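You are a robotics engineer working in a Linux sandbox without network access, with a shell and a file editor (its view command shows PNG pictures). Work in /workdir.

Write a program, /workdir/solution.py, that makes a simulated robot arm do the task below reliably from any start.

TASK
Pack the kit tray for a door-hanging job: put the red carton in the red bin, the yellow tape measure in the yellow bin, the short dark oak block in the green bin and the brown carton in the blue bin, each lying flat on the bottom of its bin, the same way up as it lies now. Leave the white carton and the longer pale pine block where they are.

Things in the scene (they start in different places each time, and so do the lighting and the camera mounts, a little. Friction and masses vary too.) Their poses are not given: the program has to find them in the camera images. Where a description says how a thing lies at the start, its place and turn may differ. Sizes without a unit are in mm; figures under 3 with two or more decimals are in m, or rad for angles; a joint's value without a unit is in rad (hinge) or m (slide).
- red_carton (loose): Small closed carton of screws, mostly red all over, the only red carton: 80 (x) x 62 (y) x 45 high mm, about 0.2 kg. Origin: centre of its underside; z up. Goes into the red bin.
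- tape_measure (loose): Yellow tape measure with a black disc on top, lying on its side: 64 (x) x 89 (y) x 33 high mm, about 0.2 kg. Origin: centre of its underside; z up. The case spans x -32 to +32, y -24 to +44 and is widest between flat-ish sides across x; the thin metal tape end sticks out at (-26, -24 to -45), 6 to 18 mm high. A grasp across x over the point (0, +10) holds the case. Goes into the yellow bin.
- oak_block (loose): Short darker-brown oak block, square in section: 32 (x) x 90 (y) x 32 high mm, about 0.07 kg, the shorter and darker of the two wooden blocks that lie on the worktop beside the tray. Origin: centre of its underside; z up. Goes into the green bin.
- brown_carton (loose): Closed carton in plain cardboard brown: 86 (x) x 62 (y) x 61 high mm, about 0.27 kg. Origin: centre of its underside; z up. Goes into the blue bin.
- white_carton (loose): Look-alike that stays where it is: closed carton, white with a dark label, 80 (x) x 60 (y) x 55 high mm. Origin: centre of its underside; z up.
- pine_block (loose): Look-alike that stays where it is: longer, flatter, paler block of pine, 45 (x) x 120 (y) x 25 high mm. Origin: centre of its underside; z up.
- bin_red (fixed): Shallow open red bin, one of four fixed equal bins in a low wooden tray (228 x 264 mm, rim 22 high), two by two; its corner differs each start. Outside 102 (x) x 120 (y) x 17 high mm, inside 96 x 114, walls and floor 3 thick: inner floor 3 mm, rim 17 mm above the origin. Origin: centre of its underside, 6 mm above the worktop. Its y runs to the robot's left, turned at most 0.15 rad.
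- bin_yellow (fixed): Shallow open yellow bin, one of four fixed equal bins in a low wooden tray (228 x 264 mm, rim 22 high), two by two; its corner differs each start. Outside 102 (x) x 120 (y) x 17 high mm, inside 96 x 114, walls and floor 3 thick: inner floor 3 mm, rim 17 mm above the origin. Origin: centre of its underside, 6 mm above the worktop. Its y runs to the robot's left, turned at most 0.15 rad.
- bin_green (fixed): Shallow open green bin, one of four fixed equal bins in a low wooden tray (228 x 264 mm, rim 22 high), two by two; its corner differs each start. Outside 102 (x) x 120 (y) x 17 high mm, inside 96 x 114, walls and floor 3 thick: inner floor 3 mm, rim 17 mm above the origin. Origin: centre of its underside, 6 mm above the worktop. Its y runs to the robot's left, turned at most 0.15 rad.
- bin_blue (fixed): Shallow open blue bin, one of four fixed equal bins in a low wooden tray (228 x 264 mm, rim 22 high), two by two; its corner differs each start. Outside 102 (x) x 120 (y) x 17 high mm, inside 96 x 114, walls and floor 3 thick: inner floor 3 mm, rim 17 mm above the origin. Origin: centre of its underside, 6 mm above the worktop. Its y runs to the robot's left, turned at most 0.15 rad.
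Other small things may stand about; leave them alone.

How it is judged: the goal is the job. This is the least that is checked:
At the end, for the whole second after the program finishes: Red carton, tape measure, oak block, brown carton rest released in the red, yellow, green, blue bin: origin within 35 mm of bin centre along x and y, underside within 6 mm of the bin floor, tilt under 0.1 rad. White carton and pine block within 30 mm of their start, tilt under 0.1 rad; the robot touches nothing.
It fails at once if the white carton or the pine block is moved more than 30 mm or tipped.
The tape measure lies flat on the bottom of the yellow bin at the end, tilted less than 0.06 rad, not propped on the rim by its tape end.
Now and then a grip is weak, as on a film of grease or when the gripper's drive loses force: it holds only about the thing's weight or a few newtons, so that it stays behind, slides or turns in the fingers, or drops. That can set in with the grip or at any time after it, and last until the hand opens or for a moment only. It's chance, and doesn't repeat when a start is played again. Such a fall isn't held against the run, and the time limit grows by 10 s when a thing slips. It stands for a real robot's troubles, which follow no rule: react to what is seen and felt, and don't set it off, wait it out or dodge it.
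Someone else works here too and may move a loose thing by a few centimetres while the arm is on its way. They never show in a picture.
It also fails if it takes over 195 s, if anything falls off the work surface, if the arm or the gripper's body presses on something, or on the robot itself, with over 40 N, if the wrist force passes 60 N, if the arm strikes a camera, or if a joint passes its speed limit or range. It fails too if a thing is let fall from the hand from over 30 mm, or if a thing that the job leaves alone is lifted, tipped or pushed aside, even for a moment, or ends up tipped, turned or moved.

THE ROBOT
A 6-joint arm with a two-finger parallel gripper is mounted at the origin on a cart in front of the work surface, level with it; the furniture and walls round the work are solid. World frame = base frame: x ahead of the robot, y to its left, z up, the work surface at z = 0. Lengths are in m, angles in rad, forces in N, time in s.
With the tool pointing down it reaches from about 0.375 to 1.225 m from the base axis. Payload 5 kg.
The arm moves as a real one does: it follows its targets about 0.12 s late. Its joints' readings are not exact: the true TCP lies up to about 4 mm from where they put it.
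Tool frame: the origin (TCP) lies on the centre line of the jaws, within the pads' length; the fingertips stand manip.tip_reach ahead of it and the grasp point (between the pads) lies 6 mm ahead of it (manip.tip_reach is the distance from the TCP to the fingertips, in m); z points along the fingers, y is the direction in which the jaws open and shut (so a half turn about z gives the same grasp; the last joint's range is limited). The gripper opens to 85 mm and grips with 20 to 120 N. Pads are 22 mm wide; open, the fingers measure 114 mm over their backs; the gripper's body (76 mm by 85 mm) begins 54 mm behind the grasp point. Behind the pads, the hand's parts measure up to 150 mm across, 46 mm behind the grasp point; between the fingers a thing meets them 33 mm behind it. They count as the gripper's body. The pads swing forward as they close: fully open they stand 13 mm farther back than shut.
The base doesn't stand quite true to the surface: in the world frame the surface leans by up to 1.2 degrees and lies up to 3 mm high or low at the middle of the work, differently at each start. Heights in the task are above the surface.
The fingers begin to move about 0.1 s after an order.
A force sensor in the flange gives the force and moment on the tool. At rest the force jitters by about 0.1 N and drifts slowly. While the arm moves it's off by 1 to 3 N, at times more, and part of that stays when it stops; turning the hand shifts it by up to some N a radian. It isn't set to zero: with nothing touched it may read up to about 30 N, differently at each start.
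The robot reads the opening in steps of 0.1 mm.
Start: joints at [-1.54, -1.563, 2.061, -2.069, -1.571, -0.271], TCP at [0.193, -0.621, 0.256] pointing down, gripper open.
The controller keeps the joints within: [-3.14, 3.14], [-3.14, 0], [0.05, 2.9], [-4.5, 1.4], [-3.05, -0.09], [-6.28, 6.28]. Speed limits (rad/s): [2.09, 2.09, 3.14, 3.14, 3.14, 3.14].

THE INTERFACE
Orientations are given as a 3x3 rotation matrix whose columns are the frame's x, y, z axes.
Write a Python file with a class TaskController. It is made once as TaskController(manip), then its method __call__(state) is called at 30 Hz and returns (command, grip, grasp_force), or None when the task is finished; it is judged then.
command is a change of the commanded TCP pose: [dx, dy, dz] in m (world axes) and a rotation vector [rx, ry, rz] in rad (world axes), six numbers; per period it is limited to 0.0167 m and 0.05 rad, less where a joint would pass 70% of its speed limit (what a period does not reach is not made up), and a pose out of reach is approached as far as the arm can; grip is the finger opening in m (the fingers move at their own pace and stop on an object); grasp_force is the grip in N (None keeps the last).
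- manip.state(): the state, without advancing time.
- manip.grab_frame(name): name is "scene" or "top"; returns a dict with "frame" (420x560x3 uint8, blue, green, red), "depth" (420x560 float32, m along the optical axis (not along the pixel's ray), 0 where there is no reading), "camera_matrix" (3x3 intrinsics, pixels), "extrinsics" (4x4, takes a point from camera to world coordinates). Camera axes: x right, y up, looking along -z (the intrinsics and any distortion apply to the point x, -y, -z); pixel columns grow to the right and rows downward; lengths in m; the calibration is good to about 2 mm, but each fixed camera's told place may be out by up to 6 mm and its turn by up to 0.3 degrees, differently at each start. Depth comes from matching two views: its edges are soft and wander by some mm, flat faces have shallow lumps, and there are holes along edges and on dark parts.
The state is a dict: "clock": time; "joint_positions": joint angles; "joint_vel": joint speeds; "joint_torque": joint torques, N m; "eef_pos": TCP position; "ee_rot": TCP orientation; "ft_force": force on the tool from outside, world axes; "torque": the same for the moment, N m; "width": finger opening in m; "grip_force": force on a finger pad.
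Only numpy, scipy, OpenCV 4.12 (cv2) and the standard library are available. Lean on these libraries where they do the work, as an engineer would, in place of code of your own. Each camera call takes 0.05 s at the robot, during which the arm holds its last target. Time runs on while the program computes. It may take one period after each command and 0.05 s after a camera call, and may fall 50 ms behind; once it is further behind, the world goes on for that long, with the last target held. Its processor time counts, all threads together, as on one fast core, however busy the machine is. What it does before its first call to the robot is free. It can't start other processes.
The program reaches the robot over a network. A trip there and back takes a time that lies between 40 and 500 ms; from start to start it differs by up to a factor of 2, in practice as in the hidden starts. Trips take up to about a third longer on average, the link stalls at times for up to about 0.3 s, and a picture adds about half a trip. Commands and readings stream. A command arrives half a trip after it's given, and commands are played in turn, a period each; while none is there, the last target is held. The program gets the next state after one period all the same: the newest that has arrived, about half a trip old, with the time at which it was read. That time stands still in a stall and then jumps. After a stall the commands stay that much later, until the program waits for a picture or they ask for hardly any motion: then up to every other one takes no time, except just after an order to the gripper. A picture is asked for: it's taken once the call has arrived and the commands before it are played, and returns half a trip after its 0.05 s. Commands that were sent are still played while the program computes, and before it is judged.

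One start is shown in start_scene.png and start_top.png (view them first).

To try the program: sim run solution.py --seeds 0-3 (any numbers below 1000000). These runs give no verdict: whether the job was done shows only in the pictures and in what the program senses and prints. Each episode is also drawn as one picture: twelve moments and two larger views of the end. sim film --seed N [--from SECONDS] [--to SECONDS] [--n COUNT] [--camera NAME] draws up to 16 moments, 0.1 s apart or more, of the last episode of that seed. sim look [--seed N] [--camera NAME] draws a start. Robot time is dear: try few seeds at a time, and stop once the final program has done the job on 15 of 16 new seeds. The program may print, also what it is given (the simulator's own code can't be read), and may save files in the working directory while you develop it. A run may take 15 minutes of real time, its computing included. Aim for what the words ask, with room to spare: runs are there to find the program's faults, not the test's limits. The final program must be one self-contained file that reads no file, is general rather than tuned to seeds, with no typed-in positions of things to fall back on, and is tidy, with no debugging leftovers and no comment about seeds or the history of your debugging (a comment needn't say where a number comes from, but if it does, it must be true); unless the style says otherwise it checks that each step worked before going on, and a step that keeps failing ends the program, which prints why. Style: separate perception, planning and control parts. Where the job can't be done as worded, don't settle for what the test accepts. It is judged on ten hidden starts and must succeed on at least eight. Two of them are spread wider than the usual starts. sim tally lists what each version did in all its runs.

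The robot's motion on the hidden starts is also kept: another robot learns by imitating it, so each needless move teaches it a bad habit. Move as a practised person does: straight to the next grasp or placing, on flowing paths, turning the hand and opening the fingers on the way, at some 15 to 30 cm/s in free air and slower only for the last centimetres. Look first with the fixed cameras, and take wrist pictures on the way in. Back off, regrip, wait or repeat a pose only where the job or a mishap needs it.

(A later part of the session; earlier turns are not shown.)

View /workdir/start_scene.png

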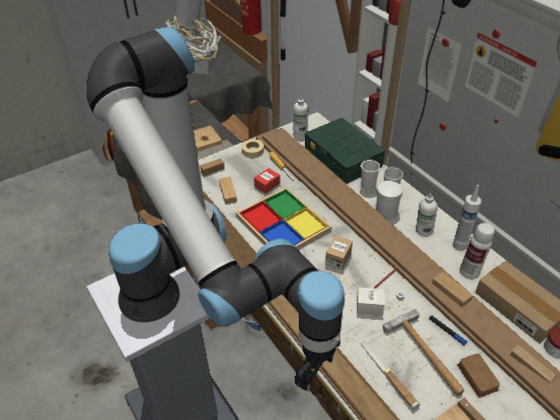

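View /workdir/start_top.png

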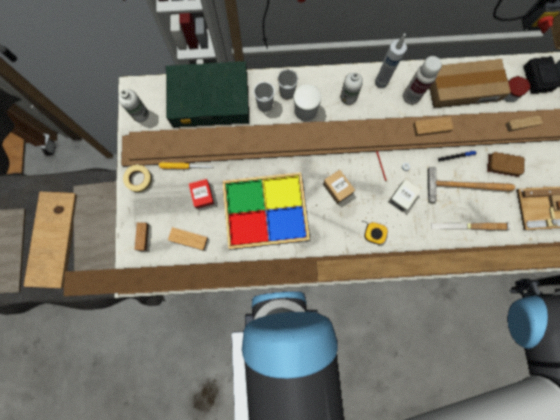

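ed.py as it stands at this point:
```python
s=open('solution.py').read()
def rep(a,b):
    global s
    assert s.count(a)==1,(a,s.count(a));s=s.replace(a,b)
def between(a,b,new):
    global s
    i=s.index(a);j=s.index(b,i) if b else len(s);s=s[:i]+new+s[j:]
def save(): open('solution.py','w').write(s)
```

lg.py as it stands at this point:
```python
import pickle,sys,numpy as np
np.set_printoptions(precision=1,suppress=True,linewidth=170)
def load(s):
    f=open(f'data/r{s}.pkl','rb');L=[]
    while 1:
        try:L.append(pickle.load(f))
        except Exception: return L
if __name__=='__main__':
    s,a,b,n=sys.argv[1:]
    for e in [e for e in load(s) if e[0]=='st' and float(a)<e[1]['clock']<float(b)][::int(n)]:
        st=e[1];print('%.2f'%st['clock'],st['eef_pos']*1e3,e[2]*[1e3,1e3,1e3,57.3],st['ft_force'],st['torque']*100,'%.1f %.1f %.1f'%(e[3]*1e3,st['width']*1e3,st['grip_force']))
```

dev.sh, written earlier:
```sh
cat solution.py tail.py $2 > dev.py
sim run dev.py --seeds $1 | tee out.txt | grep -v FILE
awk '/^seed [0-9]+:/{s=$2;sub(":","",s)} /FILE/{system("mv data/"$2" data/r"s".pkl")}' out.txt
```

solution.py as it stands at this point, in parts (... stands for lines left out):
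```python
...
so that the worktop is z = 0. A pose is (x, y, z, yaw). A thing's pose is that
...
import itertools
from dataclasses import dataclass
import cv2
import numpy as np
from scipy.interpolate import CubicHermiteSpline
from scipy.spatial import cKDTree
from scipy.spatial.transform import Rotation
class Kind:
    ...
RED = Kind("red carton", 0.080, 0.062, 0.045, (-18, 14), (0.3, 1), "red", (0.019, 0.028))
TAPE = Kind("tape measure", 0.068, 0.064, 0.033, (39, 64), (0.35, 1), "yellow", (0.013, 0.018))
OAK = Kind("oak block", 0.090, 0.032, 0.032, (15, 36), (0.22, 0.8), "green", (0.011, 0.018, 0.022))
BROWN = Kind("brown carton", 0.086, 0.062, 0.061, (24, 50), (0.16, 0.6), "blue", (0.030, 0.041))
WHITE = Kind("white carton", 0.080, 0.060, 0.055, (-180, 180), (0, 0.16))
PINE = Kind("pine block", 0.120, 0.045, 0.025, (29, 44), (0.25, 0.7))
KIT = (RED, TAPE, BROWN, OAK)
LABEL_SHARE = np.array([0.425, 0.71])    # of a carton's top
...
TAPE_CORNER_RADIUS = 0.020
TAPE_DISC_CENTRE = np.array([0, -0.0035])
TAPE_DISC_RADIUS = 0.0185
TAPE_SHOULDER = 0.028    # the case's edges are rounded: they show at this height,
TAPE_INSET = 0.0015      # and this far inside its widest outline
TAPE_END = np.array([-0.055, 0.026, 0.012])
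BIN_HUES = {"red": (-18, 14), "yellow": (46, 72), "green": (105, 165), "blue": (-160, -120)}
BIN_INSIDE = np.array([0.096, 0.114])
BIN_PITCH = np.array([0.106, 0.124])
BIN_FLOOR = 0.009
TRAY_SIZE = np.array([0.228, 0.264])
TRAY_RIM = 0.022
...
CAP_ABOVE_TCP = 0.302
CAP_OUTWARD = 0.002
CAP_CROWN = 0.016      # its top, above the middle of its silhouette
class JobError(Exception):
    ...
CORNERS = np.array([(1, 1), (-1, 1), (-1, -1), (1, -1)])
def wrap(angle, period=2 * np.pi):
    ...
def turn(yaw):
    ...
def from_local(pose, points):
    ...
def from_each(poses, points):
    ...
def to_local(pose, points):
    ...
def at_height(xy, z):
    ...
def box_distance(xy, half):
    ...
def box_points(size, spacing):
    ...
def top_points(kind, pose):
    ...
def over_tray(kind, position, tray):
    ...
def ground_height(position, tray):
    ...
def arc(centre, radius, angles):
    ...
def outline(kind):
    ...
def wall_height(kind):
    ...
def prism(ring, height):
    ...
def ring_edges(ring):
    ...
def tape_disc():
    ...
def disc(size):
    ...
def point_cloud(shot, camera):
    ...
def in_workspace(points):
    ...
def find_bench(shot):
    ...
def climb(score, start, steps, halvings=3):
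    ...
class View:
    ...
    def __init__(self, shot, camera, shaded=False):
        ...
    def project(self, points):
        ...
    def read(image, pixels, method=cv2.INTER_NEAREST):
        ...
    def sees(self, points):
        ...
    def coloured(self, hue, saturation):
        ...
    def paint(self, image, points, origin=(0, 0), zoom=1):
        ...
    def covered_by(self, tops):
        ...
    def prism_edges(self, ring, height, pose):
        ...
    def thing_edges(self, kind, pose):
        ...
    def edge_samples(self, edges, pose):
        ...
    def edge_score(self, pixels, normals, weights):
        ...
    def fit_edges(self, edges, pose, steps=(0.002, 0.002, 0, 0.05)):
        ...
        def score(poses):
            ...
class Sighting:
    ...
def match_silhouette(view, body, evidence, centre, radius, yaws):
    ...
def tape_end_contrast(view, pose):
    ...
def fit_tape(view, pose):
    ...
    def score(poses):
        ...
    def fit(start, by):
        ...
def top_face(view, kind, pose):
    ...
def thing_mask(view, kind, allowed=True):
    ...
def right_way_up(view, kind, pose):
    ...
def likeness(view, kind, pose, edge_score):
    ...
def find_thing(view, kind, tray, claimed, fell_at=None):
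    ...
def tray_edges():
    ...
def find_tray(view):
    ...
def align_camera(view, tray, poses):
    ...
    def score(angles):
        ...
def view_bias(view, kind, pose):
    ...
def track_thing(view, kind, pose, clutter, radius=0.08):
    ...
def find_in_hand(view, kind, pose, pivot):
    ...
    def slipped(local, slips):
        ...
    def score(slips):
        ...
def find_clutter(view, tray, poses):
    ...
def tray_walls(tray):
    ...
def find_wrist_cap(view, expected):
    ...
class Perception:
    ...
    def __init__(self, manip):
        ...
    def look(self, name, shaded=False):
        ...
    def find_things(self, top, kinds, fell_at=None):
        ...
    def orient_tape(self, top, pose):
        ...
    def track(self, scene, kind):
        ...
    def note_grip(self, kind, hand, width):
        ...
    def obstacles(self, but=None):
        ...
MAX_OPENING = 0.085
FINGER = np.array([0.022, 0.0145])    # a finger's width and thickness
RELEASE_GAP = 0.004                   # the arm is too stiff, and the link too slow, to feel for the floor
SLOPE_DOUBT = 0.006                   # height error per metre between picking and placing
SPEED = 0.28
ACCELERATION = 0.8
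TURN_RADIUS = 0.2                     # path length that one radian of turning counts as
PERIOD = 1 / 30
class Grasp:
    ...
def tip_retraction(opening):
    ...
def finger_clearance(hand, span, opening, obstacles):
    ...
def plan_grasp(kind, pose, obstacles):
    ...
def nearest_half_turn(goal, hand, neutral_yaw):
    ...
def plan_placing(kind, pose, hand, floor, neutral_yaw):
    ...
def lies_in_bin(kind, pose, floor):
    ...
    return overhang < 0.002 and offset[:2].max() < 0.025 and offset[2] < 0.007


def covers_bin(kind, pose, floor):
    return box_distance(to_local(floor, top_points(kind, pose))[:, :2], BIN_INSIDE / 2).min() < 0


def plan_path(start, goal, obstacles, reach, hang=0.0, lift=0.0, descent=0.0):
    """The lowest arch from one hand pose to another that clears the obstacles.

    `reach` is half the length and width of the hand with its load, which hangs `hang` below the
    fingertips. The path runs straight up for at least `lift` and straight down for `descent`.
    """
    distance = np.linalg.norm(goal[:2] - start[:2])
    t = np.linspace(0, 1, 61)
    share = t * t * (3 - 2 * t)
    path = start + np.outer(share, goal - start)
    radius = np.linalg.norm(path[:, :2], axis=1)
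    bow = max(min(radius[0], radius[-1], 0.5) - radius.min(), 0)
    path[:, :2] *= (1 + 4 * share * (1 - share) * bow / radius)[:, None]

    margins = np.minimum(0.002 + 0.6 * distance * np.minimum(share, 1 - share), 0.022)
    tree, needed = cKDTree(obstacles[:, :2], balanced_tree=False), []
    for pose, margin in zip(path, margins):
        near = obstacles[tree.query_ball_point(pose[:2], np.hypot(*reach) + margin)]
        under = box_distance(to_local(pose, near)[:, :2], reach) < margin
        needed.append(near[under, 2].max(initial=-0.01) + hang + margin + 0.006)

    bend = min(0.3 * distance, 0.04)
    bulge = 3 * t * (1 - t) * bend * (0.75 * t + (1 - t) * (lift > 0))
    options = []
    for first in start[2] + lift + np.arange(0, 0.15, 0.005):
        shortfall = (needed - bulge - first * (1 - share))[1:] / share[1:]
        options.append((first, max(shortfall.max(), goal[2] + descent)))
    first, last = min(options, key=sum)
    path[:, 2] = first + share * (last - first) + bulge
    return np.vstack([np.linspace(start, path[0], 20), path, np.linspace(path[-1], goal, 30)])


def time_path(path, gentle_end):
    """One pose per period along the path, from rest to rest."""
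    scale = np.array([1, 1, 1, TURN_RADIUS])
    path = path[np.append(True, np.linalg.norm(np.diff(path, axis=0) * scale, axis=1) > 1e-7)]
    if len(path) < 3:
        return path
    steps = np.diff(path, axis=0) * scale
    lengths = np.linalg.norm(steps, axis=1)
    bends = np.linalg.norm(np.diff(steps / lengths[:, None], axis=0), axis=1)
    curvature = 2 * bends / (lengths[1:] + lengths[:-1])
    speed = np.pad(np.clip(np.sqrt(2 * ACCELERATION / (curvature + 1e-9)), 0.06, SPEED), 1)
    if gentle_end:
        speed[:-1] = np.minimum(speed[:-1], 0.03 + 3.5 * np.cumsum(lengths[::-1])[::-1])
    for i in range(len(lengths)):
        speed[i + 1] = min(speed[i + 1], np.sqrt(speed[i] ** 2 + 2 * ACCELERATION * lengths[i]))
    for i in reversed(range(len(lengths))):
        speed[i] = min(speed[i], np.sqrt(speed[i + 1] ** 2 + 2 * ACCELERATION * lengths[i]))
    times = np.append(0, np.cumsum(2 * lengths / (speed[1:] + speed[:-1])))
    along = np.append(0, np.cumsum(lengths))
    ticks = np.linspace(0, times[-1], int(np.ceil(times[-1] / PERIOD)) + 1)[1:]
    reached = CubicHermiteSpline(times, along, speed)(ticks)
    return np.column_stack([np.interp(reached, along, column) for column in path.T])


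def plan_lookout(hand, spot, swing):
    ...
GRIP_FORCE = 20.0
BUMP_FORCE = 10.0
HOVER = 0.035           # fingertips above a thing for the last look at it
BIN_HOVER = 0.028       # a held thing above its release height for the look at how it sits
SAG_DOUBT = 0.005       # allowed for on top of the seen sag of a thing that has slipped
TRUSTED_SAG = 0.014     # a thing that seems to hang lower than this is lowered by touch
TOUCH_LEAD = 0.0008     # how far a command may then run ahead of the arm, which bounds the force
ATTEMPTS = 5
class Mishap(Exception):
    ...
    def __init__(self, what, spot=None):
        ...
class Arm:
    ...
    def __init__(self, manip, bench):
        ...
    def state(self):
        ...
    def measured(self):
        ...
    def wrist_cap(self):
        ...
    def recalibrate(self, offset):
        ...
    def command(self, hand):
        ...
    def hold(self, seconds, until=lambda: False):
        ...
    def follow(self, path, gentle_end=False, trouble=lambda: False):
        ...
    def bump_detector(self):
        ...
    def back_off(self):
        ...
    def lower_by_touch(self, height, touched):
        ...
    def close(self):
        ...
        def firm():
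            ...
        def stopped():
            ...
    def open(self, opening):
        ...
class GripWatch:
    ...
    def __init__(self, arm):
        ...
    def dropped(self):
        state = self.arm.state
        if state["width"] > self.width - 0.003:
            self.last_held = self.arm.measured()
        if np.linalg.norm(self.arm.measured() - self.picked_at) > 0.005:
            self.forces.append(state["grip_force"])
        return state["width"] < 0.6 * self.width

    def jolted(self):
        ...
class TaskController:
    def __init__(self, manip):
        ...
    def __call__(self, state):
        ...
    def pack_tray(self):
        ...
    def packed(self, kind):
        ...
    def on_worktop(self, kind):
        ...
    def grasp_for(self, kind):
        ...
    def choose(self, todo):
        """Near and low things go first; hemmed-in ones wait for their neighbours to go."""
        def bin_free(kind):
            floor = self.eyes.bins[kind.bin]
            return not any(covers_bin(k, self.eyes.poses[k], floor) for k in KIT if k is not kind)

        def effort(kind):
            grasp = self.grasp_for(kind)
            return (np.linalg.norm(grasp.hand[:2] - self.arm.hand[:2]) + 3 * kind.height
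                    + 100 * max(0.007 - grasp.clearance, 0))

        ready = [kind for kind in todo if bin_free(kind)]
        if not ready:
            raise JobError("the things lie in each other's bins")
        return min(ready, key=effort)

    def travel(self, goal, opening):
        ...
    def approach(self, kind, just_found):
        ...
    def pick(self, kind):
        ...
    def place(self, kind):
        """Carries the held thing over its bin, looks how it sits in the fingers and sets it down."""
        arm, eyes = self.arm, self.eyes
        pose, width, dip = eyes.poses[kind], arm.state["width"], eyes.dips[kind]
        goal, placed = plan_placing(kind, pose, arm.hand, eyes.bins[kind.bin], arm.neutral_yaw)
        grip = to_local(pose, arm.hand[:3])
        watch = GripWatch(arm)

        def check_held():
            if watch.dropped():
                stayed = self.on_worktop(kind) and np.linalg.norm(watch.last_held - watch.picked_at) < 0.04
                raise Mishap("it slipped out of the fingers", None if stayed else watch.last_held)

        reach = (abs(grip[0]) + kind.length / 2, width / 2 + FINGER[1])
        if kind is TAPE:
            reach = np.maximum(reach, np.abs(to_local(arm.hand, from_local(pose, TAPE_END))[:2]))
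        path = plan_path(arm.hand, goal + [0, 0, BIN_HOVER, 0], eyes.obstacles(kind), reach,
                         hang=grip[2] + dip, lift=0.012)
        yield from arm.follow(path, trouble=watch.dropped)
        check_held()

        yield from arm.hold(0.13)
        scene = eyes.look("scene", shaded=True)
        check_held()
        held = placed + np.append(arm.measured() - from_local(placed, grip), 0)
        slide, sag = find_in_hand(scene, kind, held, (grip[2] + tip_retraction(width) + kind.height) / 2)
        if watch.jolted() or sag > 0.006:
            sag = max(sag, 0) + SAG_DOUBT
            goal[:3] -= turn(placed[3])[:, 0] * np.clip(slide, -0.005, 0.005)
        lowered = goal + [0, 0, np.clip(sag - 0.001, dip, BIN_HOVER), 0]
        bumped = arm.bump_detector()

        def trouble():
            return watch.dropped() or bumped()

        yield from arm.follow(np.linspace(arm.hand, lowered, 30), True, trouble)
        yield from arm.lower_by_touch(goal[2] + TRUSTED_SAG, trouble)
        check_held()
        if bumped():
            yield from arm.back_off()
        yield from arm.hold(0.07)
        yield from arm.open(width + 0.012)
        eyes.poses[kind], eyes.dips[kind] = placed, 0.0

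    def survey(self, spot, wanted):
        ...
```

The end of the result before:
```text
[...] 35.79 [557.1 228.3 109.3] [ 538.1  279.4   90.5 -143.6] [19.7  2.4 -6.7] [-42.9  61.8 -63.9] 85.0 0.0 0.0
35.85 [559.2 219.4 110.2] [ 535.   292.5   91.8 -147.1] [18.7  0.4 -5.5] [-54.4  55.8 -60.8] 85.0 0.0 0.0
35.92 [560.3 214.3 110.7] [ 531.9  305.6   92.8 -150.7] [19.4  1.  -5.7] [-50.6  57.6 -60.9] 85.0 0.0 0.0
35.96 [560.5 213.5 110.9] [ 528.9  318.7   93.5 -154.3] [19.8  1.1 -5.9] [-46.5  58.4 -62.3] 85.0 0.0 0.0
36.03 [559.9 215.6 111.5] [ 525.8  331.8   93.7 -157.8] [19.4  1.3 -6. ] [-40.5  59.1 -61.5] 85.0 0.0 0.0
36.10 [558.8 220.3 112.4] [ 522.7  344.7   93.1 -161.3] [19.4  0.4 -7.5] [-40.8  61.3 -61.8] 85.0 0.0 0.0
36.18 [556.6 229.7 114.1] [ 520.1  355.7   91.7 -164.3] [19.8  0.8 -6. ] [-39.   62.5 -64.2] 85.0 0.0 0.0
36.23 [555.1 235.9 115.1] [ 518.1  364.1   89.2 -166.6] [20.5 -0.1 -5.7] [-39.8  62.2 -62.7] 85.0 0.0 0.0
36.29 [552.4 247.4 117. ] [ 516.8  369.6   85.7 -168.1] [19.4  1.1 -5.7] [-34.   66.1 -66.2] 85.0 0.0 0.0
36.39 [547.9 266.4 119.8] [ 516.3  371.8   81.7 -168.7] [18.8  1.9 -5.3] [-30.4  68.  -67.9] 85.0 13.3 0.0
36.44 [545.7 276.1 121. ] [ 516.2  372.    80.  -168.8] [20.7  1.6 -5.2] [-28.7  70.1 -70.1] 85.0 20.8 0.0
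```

```bash
cd /workdir; python3 - <<'E'
from ed import *
between("def plan_path","def time_path",'''def plan_path(start, goal, obstacles, reach, hang=0.0, lift=0.0, descent=0.0, detours=(0.0,)):
    """A low, short path with rounded corners from one hand pose to another, clear of the obstacles.

    `reach` is half the length and width of the hand with its load, which hangs `hang` below the
    fingertips. The path runs straight up for at least `lift` and straight down for `descent`.
    It may bow away from the base by any of the `detours`.
    """
    distance = np.linalg.norm(goal[:2] - start[:2])
    share = (1 - np.cos(np.linspace(0, np.pi, 61))) / 2
    line = start + np.outer(share, goal - start)
    radius = np.linalg.norm(line[:, :2], axis=1)
    least_bow = min(radius[0], radius[-1], 0.45) - radius[len(radius) // 2]
    margins = np.minimum(0.002 + 0.6 * distance * np.minimum(share, 1 - share), 0.018)
    corner = np.clip(distance / 2, 1e-6, 0.06) if lift else np.clip(distance, 1e-6, 0.06)
    rounding = 0.45 * corner * (1 - np.sqrt(1 - np.maximum(1 - share * distance / corner, 0) ** 2))
    rounding = rounding[::-1] + rounding * (lift > 0)
    tree, options = cKDTree(obstacles[:, :2], balanced_tree=False), []
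    for bow in {max(detour * distance, least_bow) for detour in detours}:
        path, needed = line.copy(), []
        path[:, :2] *= (1 + 4 * share * (1 - share) * bow / radius)[:, None]
        for pose, margin in zip(path, margins):
            near = obstacles[tree.query_ball_point(pose[:2], np.hypot(*reach) + margin)]
            under = box_distance(to_local(pose, near)[:, :2], reach) < margin
            needed.append(near[under, 2].max(initial=-0.01) + hang + margin + 0.006)
        for first in start[2] + lift + rounding[0] + np.arange(0, 0.15, 0.005):
            shortfall = (needed + rounding - first * (1 - share))[1:] / share[1:]
            last = max(shortfall.max(), goal[2] + descent + rounding[-1])
            path[:, 2] = first + share * (last - first) - rounding
            options.append((first + last + 2 * max(first, last) + abs(bow), path.copy()))
    path = min(options, key=lambda option: option[0])[1]
    return np.vstack([np.linspace(start, path[0], 20), path, np.linspace(path[-1], goal, 30)])


''')
rep("hang=grip[2] + dip, lift=0.012)","hang=grip[2] + dip, lift=0.012, detours=(0, -0.08, 0.08, -0.16, 0.16))")
rep('''        return state["width"] < 0.6 * self.width''','''        return state["width"] < self.width - (0.005 if state["grip_force"] < 0.1 else 0.02)''')
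between('        """Near and low things go first',"        def bin_free",'''        """Takes a thing on the hand's way to the tray, then low ones; hemmed-in ones wait their turn."""
''')
rep('''            return (np.linalg.norm(grasp.hand[:2] - self.arm.hand[:2]) + 3 * kind.height
                    + 100 * max(0.007 - grasp.clearance, 0))''','''            way, usual_way = (np.linalg.norm(grasp.hand[:2] - p[:2]) for p in (self.arm.hand, self.eyes.tray))
            return way - usual_way + 6 * kind.height + 100 * max(0.007 - grasp.clearance, 0)''')
save()
E
cat > inj.py <<'E'

_T2=TaskController
class TaskController(_T2):
    done=set()
    def place(s,k):
        if k in s.done: return (yield from super().place(k))
        s.done.add(k);arm,eyes=s.arm,s.eyes
        rng=np.random.default_rng(int(abs(arm.hand[0])*1e3));pose=eyes.poses[k];grip=to_local(pose,arm.hand[:3]);ob=eyes.obstacles(k)
        while 1:
            g=eyes.tray+[rng.uniform(-.08,.08),rng.uniform(-.16,.16),0,0];g[2]=.026+grip[2];g[3]=arm.hand[3]+rng.uniform(-.8,.8)
            if ob[np.linalg.norm(ob[:,:2]-g[:2],axis=1)<.068,2].max()<.024:break
        yield from arm.follow(plan_path(arm.hand,g,ob,(.055,.05),hang=grip[2],lift=.012),True)
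        yield from arm.hold(.1)
        yield from arm.open(k.width+.016);_p('INJECT',k.name,to_local(eyes.bins[k.bin],g[:3])*1e3,round(57.3*wrap(g[3]-eyes.tray[3],np.pi)))
        raise Mishap('injected',g)
E
sh dev.sh 20-22 inj.py
```

```text
seed 20: ran (79.55 s, 2.16 s of it while the program computed)
  peaks (forces smoothed over 0.04 s; joint_speed as a share of its limit): {'wrist_N': 31.36, 'joint_speed': 0.47}; upsets: ['red_carton was moved 26 mm at 3.0 s']
  printed:
    4.2 cap [-4.5 -0.5 14.7]
    4.8 track red carton 0.85 [-18.3  15.3   0.    2.1]
    9.6 INJECT red carton [-122.9   46.9   30.6] -36
    The red carton: injected.
    12.1 packed red carton False [-127.4   43.2   13.1] 145
    13.5 track oak block 0.66 [ 2.4 -2.1  0.   0.7]
    18.0 INJECT oak block [ 76.5 106.9  27.2] 6
    The oak block: injected.
    20.6 packed oak block False [ 82.2 103.2   5.9] 7
    23.9 grip oak block 31.6 24.2
    26.3   inhand [-4.7  4.8] 24.0
    30.4 track brown carton 0.61 [-1.4 -1.3  0.   0.7]
    30.5 track tape measure 0.77 [0.7 3.7 0.  7.5]
    35.7 INJECT tape measure [ 20.1 -60.3  23. ] 36
    The tape measure: injected.
    38.5 packed tape measure False [ 22.2 -62.8  10.9] 124
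    42.2 grip tape measure 63.6 20.3
    43.9   inhand [4.4 5.6] 22.1
    48.0 grip red carton 61.6 20.2
    50.1   inhand [1.6 4.6] 28.9
    53.7 track brown carton 0.66 [-0.9 -1.3  0.   1.4]
    57.5 INJECT brown carton [-12.2  95.2  41.6] -82
    The brown carton: injected.
    60.0 packed brown carton False [-21.9 115.8  -0.1] 105
    63.3 grip brown carton 62.6 20.5
    65.1   inhand [-14.8  10.4] 22.3
    69.6 packed red carton True [-5.5 -5.2  0. ] 91
    69.6 packed tape measure False [ 0.3 13.   0. ] 22
    69.6 packed brown carton True [-0.6 -5.7  0. ] 92
    69.6 packed oak block True [-0.2 -2.4  0. ] 95
    71.4 tight 0.010376671433327642 0.083375
    72.8 grip tape measure 70.1 20.0
    74.4   inhand [2.7 5.9] 23.3
    78.1 packed red carton True [-5.1 -5.4  0. ] 91
    78.1 packed tape measure True [-6.  9.  0.] 77
    78.1 packed brown carton True [-0.3 -5.5  0.1] 92
    78.1 packed oak block True [-0.2 -2.4  0. ] 94
    The tray is packed.
seed 21: ran (70.49 s, 2.18 s of it while the program computed)
  peaks (forces smoothed over 0.04 s; joint_speed as a share of its limit): {'wrist_N': 7.72, 'joint_speed': 0.42}
  printed:
    4.2 cap [0.1 6.1 6.7]
    4.8 track brown carton 0.86 [ 0.5 -1.2  0.   0. ]
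    4.8 track oak block 0.68 [ 0.  -2.3  0.  -1.1]
    9.6 INJECT oak block [ 34.8 212.3  27.2] 86
    The oak block: injected.
    12.3 packed oak block False [ 38.5 225.    0.2] 84
    15.5 grip oak block 31.6 26.0
    17.6   inhand [-5.9  4.7] 25.8
    21.8 track red carton 0.55 [-1.5  0.4  0.   0.4]
    21.8 track tape measure 0.85 [-0.2  3.7  0.  -0.7]
    26.6 INJECT tape measure [ -1.2 153.8  24.1] -65
    The tape measure: injected.
    29.2 packed tape measure False [  1.5 150.3   3.6] -69
    30.9 track brown carton 0.82 [ 1.1 -2.   0.   0.4]
    34.6 INJECT brown carton [  76.6 -217.2   41.6] -69
    The brown carton: injected.
    37.3 packed brown carton False [  76.6 -223.6    2.2] 109
    40.5 grip brown carton 63.6 20.8
    42.8   inhand [-6.4 -3.3] 22.1
    46.3 grip tape measure 63.5 19.9
    48.2   inhand [-2.7 -1. ] 21.9
    52.4 track red carton 0.53 [-0.8  1.2  0.  -1.1]
    57.2 INJECT red carton [ 1.4  0.2 30.6] 54
    The red carton: injected.
    59.9 packed red carton False [1.  5.1 4.5] 52
    63.1 grip red carton 66.3 19.9
    64.9   inhand [-1.1 -0.3] 21.8
    69.0 packed red carton True [ 7.5 -2.   0. ] 91
    69.0 packed tape measure True [-0.4 -2.7  0. ] -75
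    69.0 packed brown carton True [2.2 5.8 0. ] 96
    69.0 packed oak block True [-1.1 -1.5  0. ] 85
    The tray is packed.
seed 22: ran (67.56 s, 2.04 s of it while the program computed)
  peaks (forces smoothed over 0.04 s; joint_speed as a share of its limit): {'wrist_N': 7.88, 'joint_speed': 0.38}
  printed:
    3.7 cap [-5.1 -1.   0.4]
    4.1 track oak block 0.45 [-0.   1.8  0.  -1.1]
    9.0 INJECT oak block [-123.3  -77.7   27.2] 68
    The oak block: injected.
    11.5 packed oak block False [-121.8  -79.3   12.1] 68
    14.6 grip oak block 31.6 26.1
    16.3   inhand [-2.6 -3. ] 25.5
    19.3 track tape measure 0.78 [0.1 0.9 0.  0.7]
    23.4 INJECT tape measure [-120.3   36.6   24.1] 65
    The tape measure: injected.
    25.9 packed tape measure False [-110.8   21.8    7.1] 59
    28.9 grip tape measure 62.7 25.2
    30.7   inhand [-1.5  4.6] 25.0
    34.2 track red carton 0.53 [-1.6  0.4  0.  -0.4]
    37.8 INJECT red carton [ -12.5 -170.7   30.6] 2
    The red carton: injected.
    40.3 packed red carton False [ -12.  -170.    14.3] 1
    43.4 grip red carton 61.6 20.2
    45.8   inhand [-1.9 -1.1] 22.3
    49.5 track brown carton 0.62 [-0.8 -1.   0.  -0.7]
    54.6 INJECT brown carton [  5.1 -17.   41.6] -84
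    The brown carton: injected.
    57.1 packed brown carton True [ 5.9 -9.1  5. ] 98
    58.5 packed red carton True [-0.2 -3.3  0. ] 91
    58.5 packed tape measure True [2.  7.5 0. ] 90
    58.5 packed brown carton False [ 4.7 -9.   8. ] 98
    58.5 packed oak block True [ 3.5 -1.3  0. ] 90
    61.4 grip brown carton 62.2 20.6
    62.7   inhand [-10.7   6.3] 22.7
    66.1 packed red carton True [-0.1 -3.2  0. ] 90
    66.1 packed tape measure True [2.3 7.6 0.7] 89
    66.1 packed brown carton True [ 2.  -2.1  0. ] 93
    66.1 packed oak block True [ 3.7 -1.1  0. ] 89
    The tray is packed.
seed 20 drawn, picture: /workdir/pics/film_47_20.png
seed 21 drawn, picture: /workdir/pics/film_47_21.png
seed 22 drawn, picture: /workdir/pics/film_47_22.png
3 run
```

```bash
cd /workdir; cat > t7.py <<'E'
from lg import *
from solution import *
class M:
    def __init__(s,l): s.it=iter(l)
    def grab_frame(s,n): return next(s.it)
R=[]
for s in 20,21,22:
    pics=[e for e in load(s) if e[0]=='pic'];P=Perception(M([e[2] for e in pics]));r=[];print('table z',(np.linalg.inv(P.bench)@[.55,0,0,1])[2])
    for f in [e[2] for e in pics if e[1]=='top'][-4:]:
        v=View(f,P.cameras['top']);del P.poses[TAPE];m=P.find_things(v,KIT,P.tray)
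        im=cv2.resize(f['frame'],None,fx=4,fy=4,interpolation=cv2.INTER_CUBIC)
        print(s,[(k.name[:3],round(P.poses[k][2]*1e3),round((top_face(v,k,P.poses[k])[0]-k.height)*1e3),round(float(np.linalg.norm(top_face(v,k,P.poses[k])[1])),2)) for k in KIT if k not in m])
        for k in KIT:
            if k in m: continue
            p=P.poses[k];e=ring_edges(at_height(outline(k),wall_height(k)))+([(TAPE_END,TAPE_END+[.003,0,0])] if k is TAPE else [])
            for a,b in ((v.project(from_local(p,np.array(e)))+.5)*4-.5).round().astype(int): cv2.line(im,tuple(a),tuple(b),(255,0,255),1)
        r.append(cv2.getRectSubPix(im,(460,380),tuple(np.round(v.project(P.tray[:3])*4))))
    R.append(np.hstack(r))
cv2.imwrite('a.png',np.vstack(R))
E
python3 t7.py; cat > tw.py <<'E'

_ft=fit_tape
def fit_tape(v,p):
    r=_ft(v,p)
    return [r[1],r[0]]+r[2:] if p[2]==0 else r
E
sh dev.sh 23 tw.py
```

View /workdir/a.png

```text
table z 0.016391708331036984
20 [('red', 23, 23, 0.08), ('tap', 20, 20, 0.15), ('bro', 0, 0, 0.1), ('oak', 9, 6, 0.06)]
20 [('red', 9, 8, 0.12), ('tap', 9, 5, 0.32), ('bro', 9, 10, 0.26)]
20 [('red', 9, 8, 0.05), ('tap', 9, 5, 0.23), ('bro', 9, 7, 0.03), ('oak', 9, 6, 0.25)]
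20 [('red', 9, 9, 0.09), ('tap', 9, 4, 0.19), ('bro', 9, 9, 0.01), ('oak', 9, 5, 0.14)]
table z 0.011692499157591841
21 [('red', 0, 0, 0.05), ('tap', 13, 10, 0.31), ('bro', 0, -1, 0.08), ('oak', 9, 6, 0.28)]
21 [('red', 0, 0, 0.07), ('tap', 13, 11, 0.32), ('bro', 11, 13, 0.37), ('oak', 9, 7, 0.1)]
21 [('red', 13, 15, 0.11), ('tap', 9, 7, 0.08), ('bro', 9, 10, 0.08), ('oak', 9, 4, 0.21)]
21 [('red', 9, 6, 0.11), ('tap', 9, 9, 0.16), ('bro', 9, 9, 0.03), ('oak', 9, 3, 0.43)]
table z 0.00046779260844187704
22 [('red', 23, 24, 0.04), ('tap', 9, 8, 0.16), ('bro', 0, -2, 0.1), ('oak', 9, 5, 0.22)]
22 [('red', 9, 7, 0.08), ('tap', 9, 8, 0.16), ('bro', 14, 14, 0.21), ('oak', 9, 4, 0.01)]
22 [('red', 9, 6, 0.11), ('tap', 9, 10, 0.08), ('bro', 17, 16, 0.29), ('oak', 9, 3, 0.25)]
22 [('red', 9, 6, 0.06), ('tap', 10, 10, 0.12), ('bro', 9, 9, 0.14), ('oak', 9, 5, 0.21)]
seed 23: ran (37.18 s, 0.76 s of it while the program computed)
  peaks (forces smoothed over 0.04 s; joint_speed as a share of its limit): {'wrist_N': 11.11, 'joint_speed': 0.45}; upsets: ['red_carton was moved 27 mm at 2.6 s']
  printed:
    4.2 cap [-3.7 -1.9 -1.6]
    4.7 track red carton 0.81 [20.3 17.6  0.  -0.4]
    4.8 track tape measure 0.84 [ 2.8 -1.5  0.  11.1]
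    6.2 grip tape measure 69.1 19.7
    8.5   inhand [-0.1 -4. ] 22.5
    11.8 track red carton 0.84 [0.2 0.2 0.  0.4]
    13.3 grip red carton 61.6 22.4
    15.8   inhand [-2.7 -3.1] 22.3
    19.4 track brown carton 0.55 [-0.1  1.5  0.   1.4]
    19.4 track oak block 0.61 [ 0.5  1.   0.  -0. ]
    20.9 grip oak block 31.6 20.9
    24.1   inhand [-2.6 -0.2] 20.7
    27.9 track brown carton 0.63 [-0.3  0.7  0.   0. ]
    29.4 grip brown carton 62.0 21.2
    31.7   inhand [-7.7  2. ] 22.8
    35.7 packed red carton True [0.4 0.6 0. ] 89
    35.7 packed tape measure True [ 7.3 -9.8  0.5] -78
    35.7 packed brown carton True [ 2.6 -3.8  0. ] 89
    35.7 packed oak block True [ 4.1 -2.8  0.5] 89
    The tray is packed.
seed 23 drawn, picture: /workdir/pics/film_48_23.png
1 run
```

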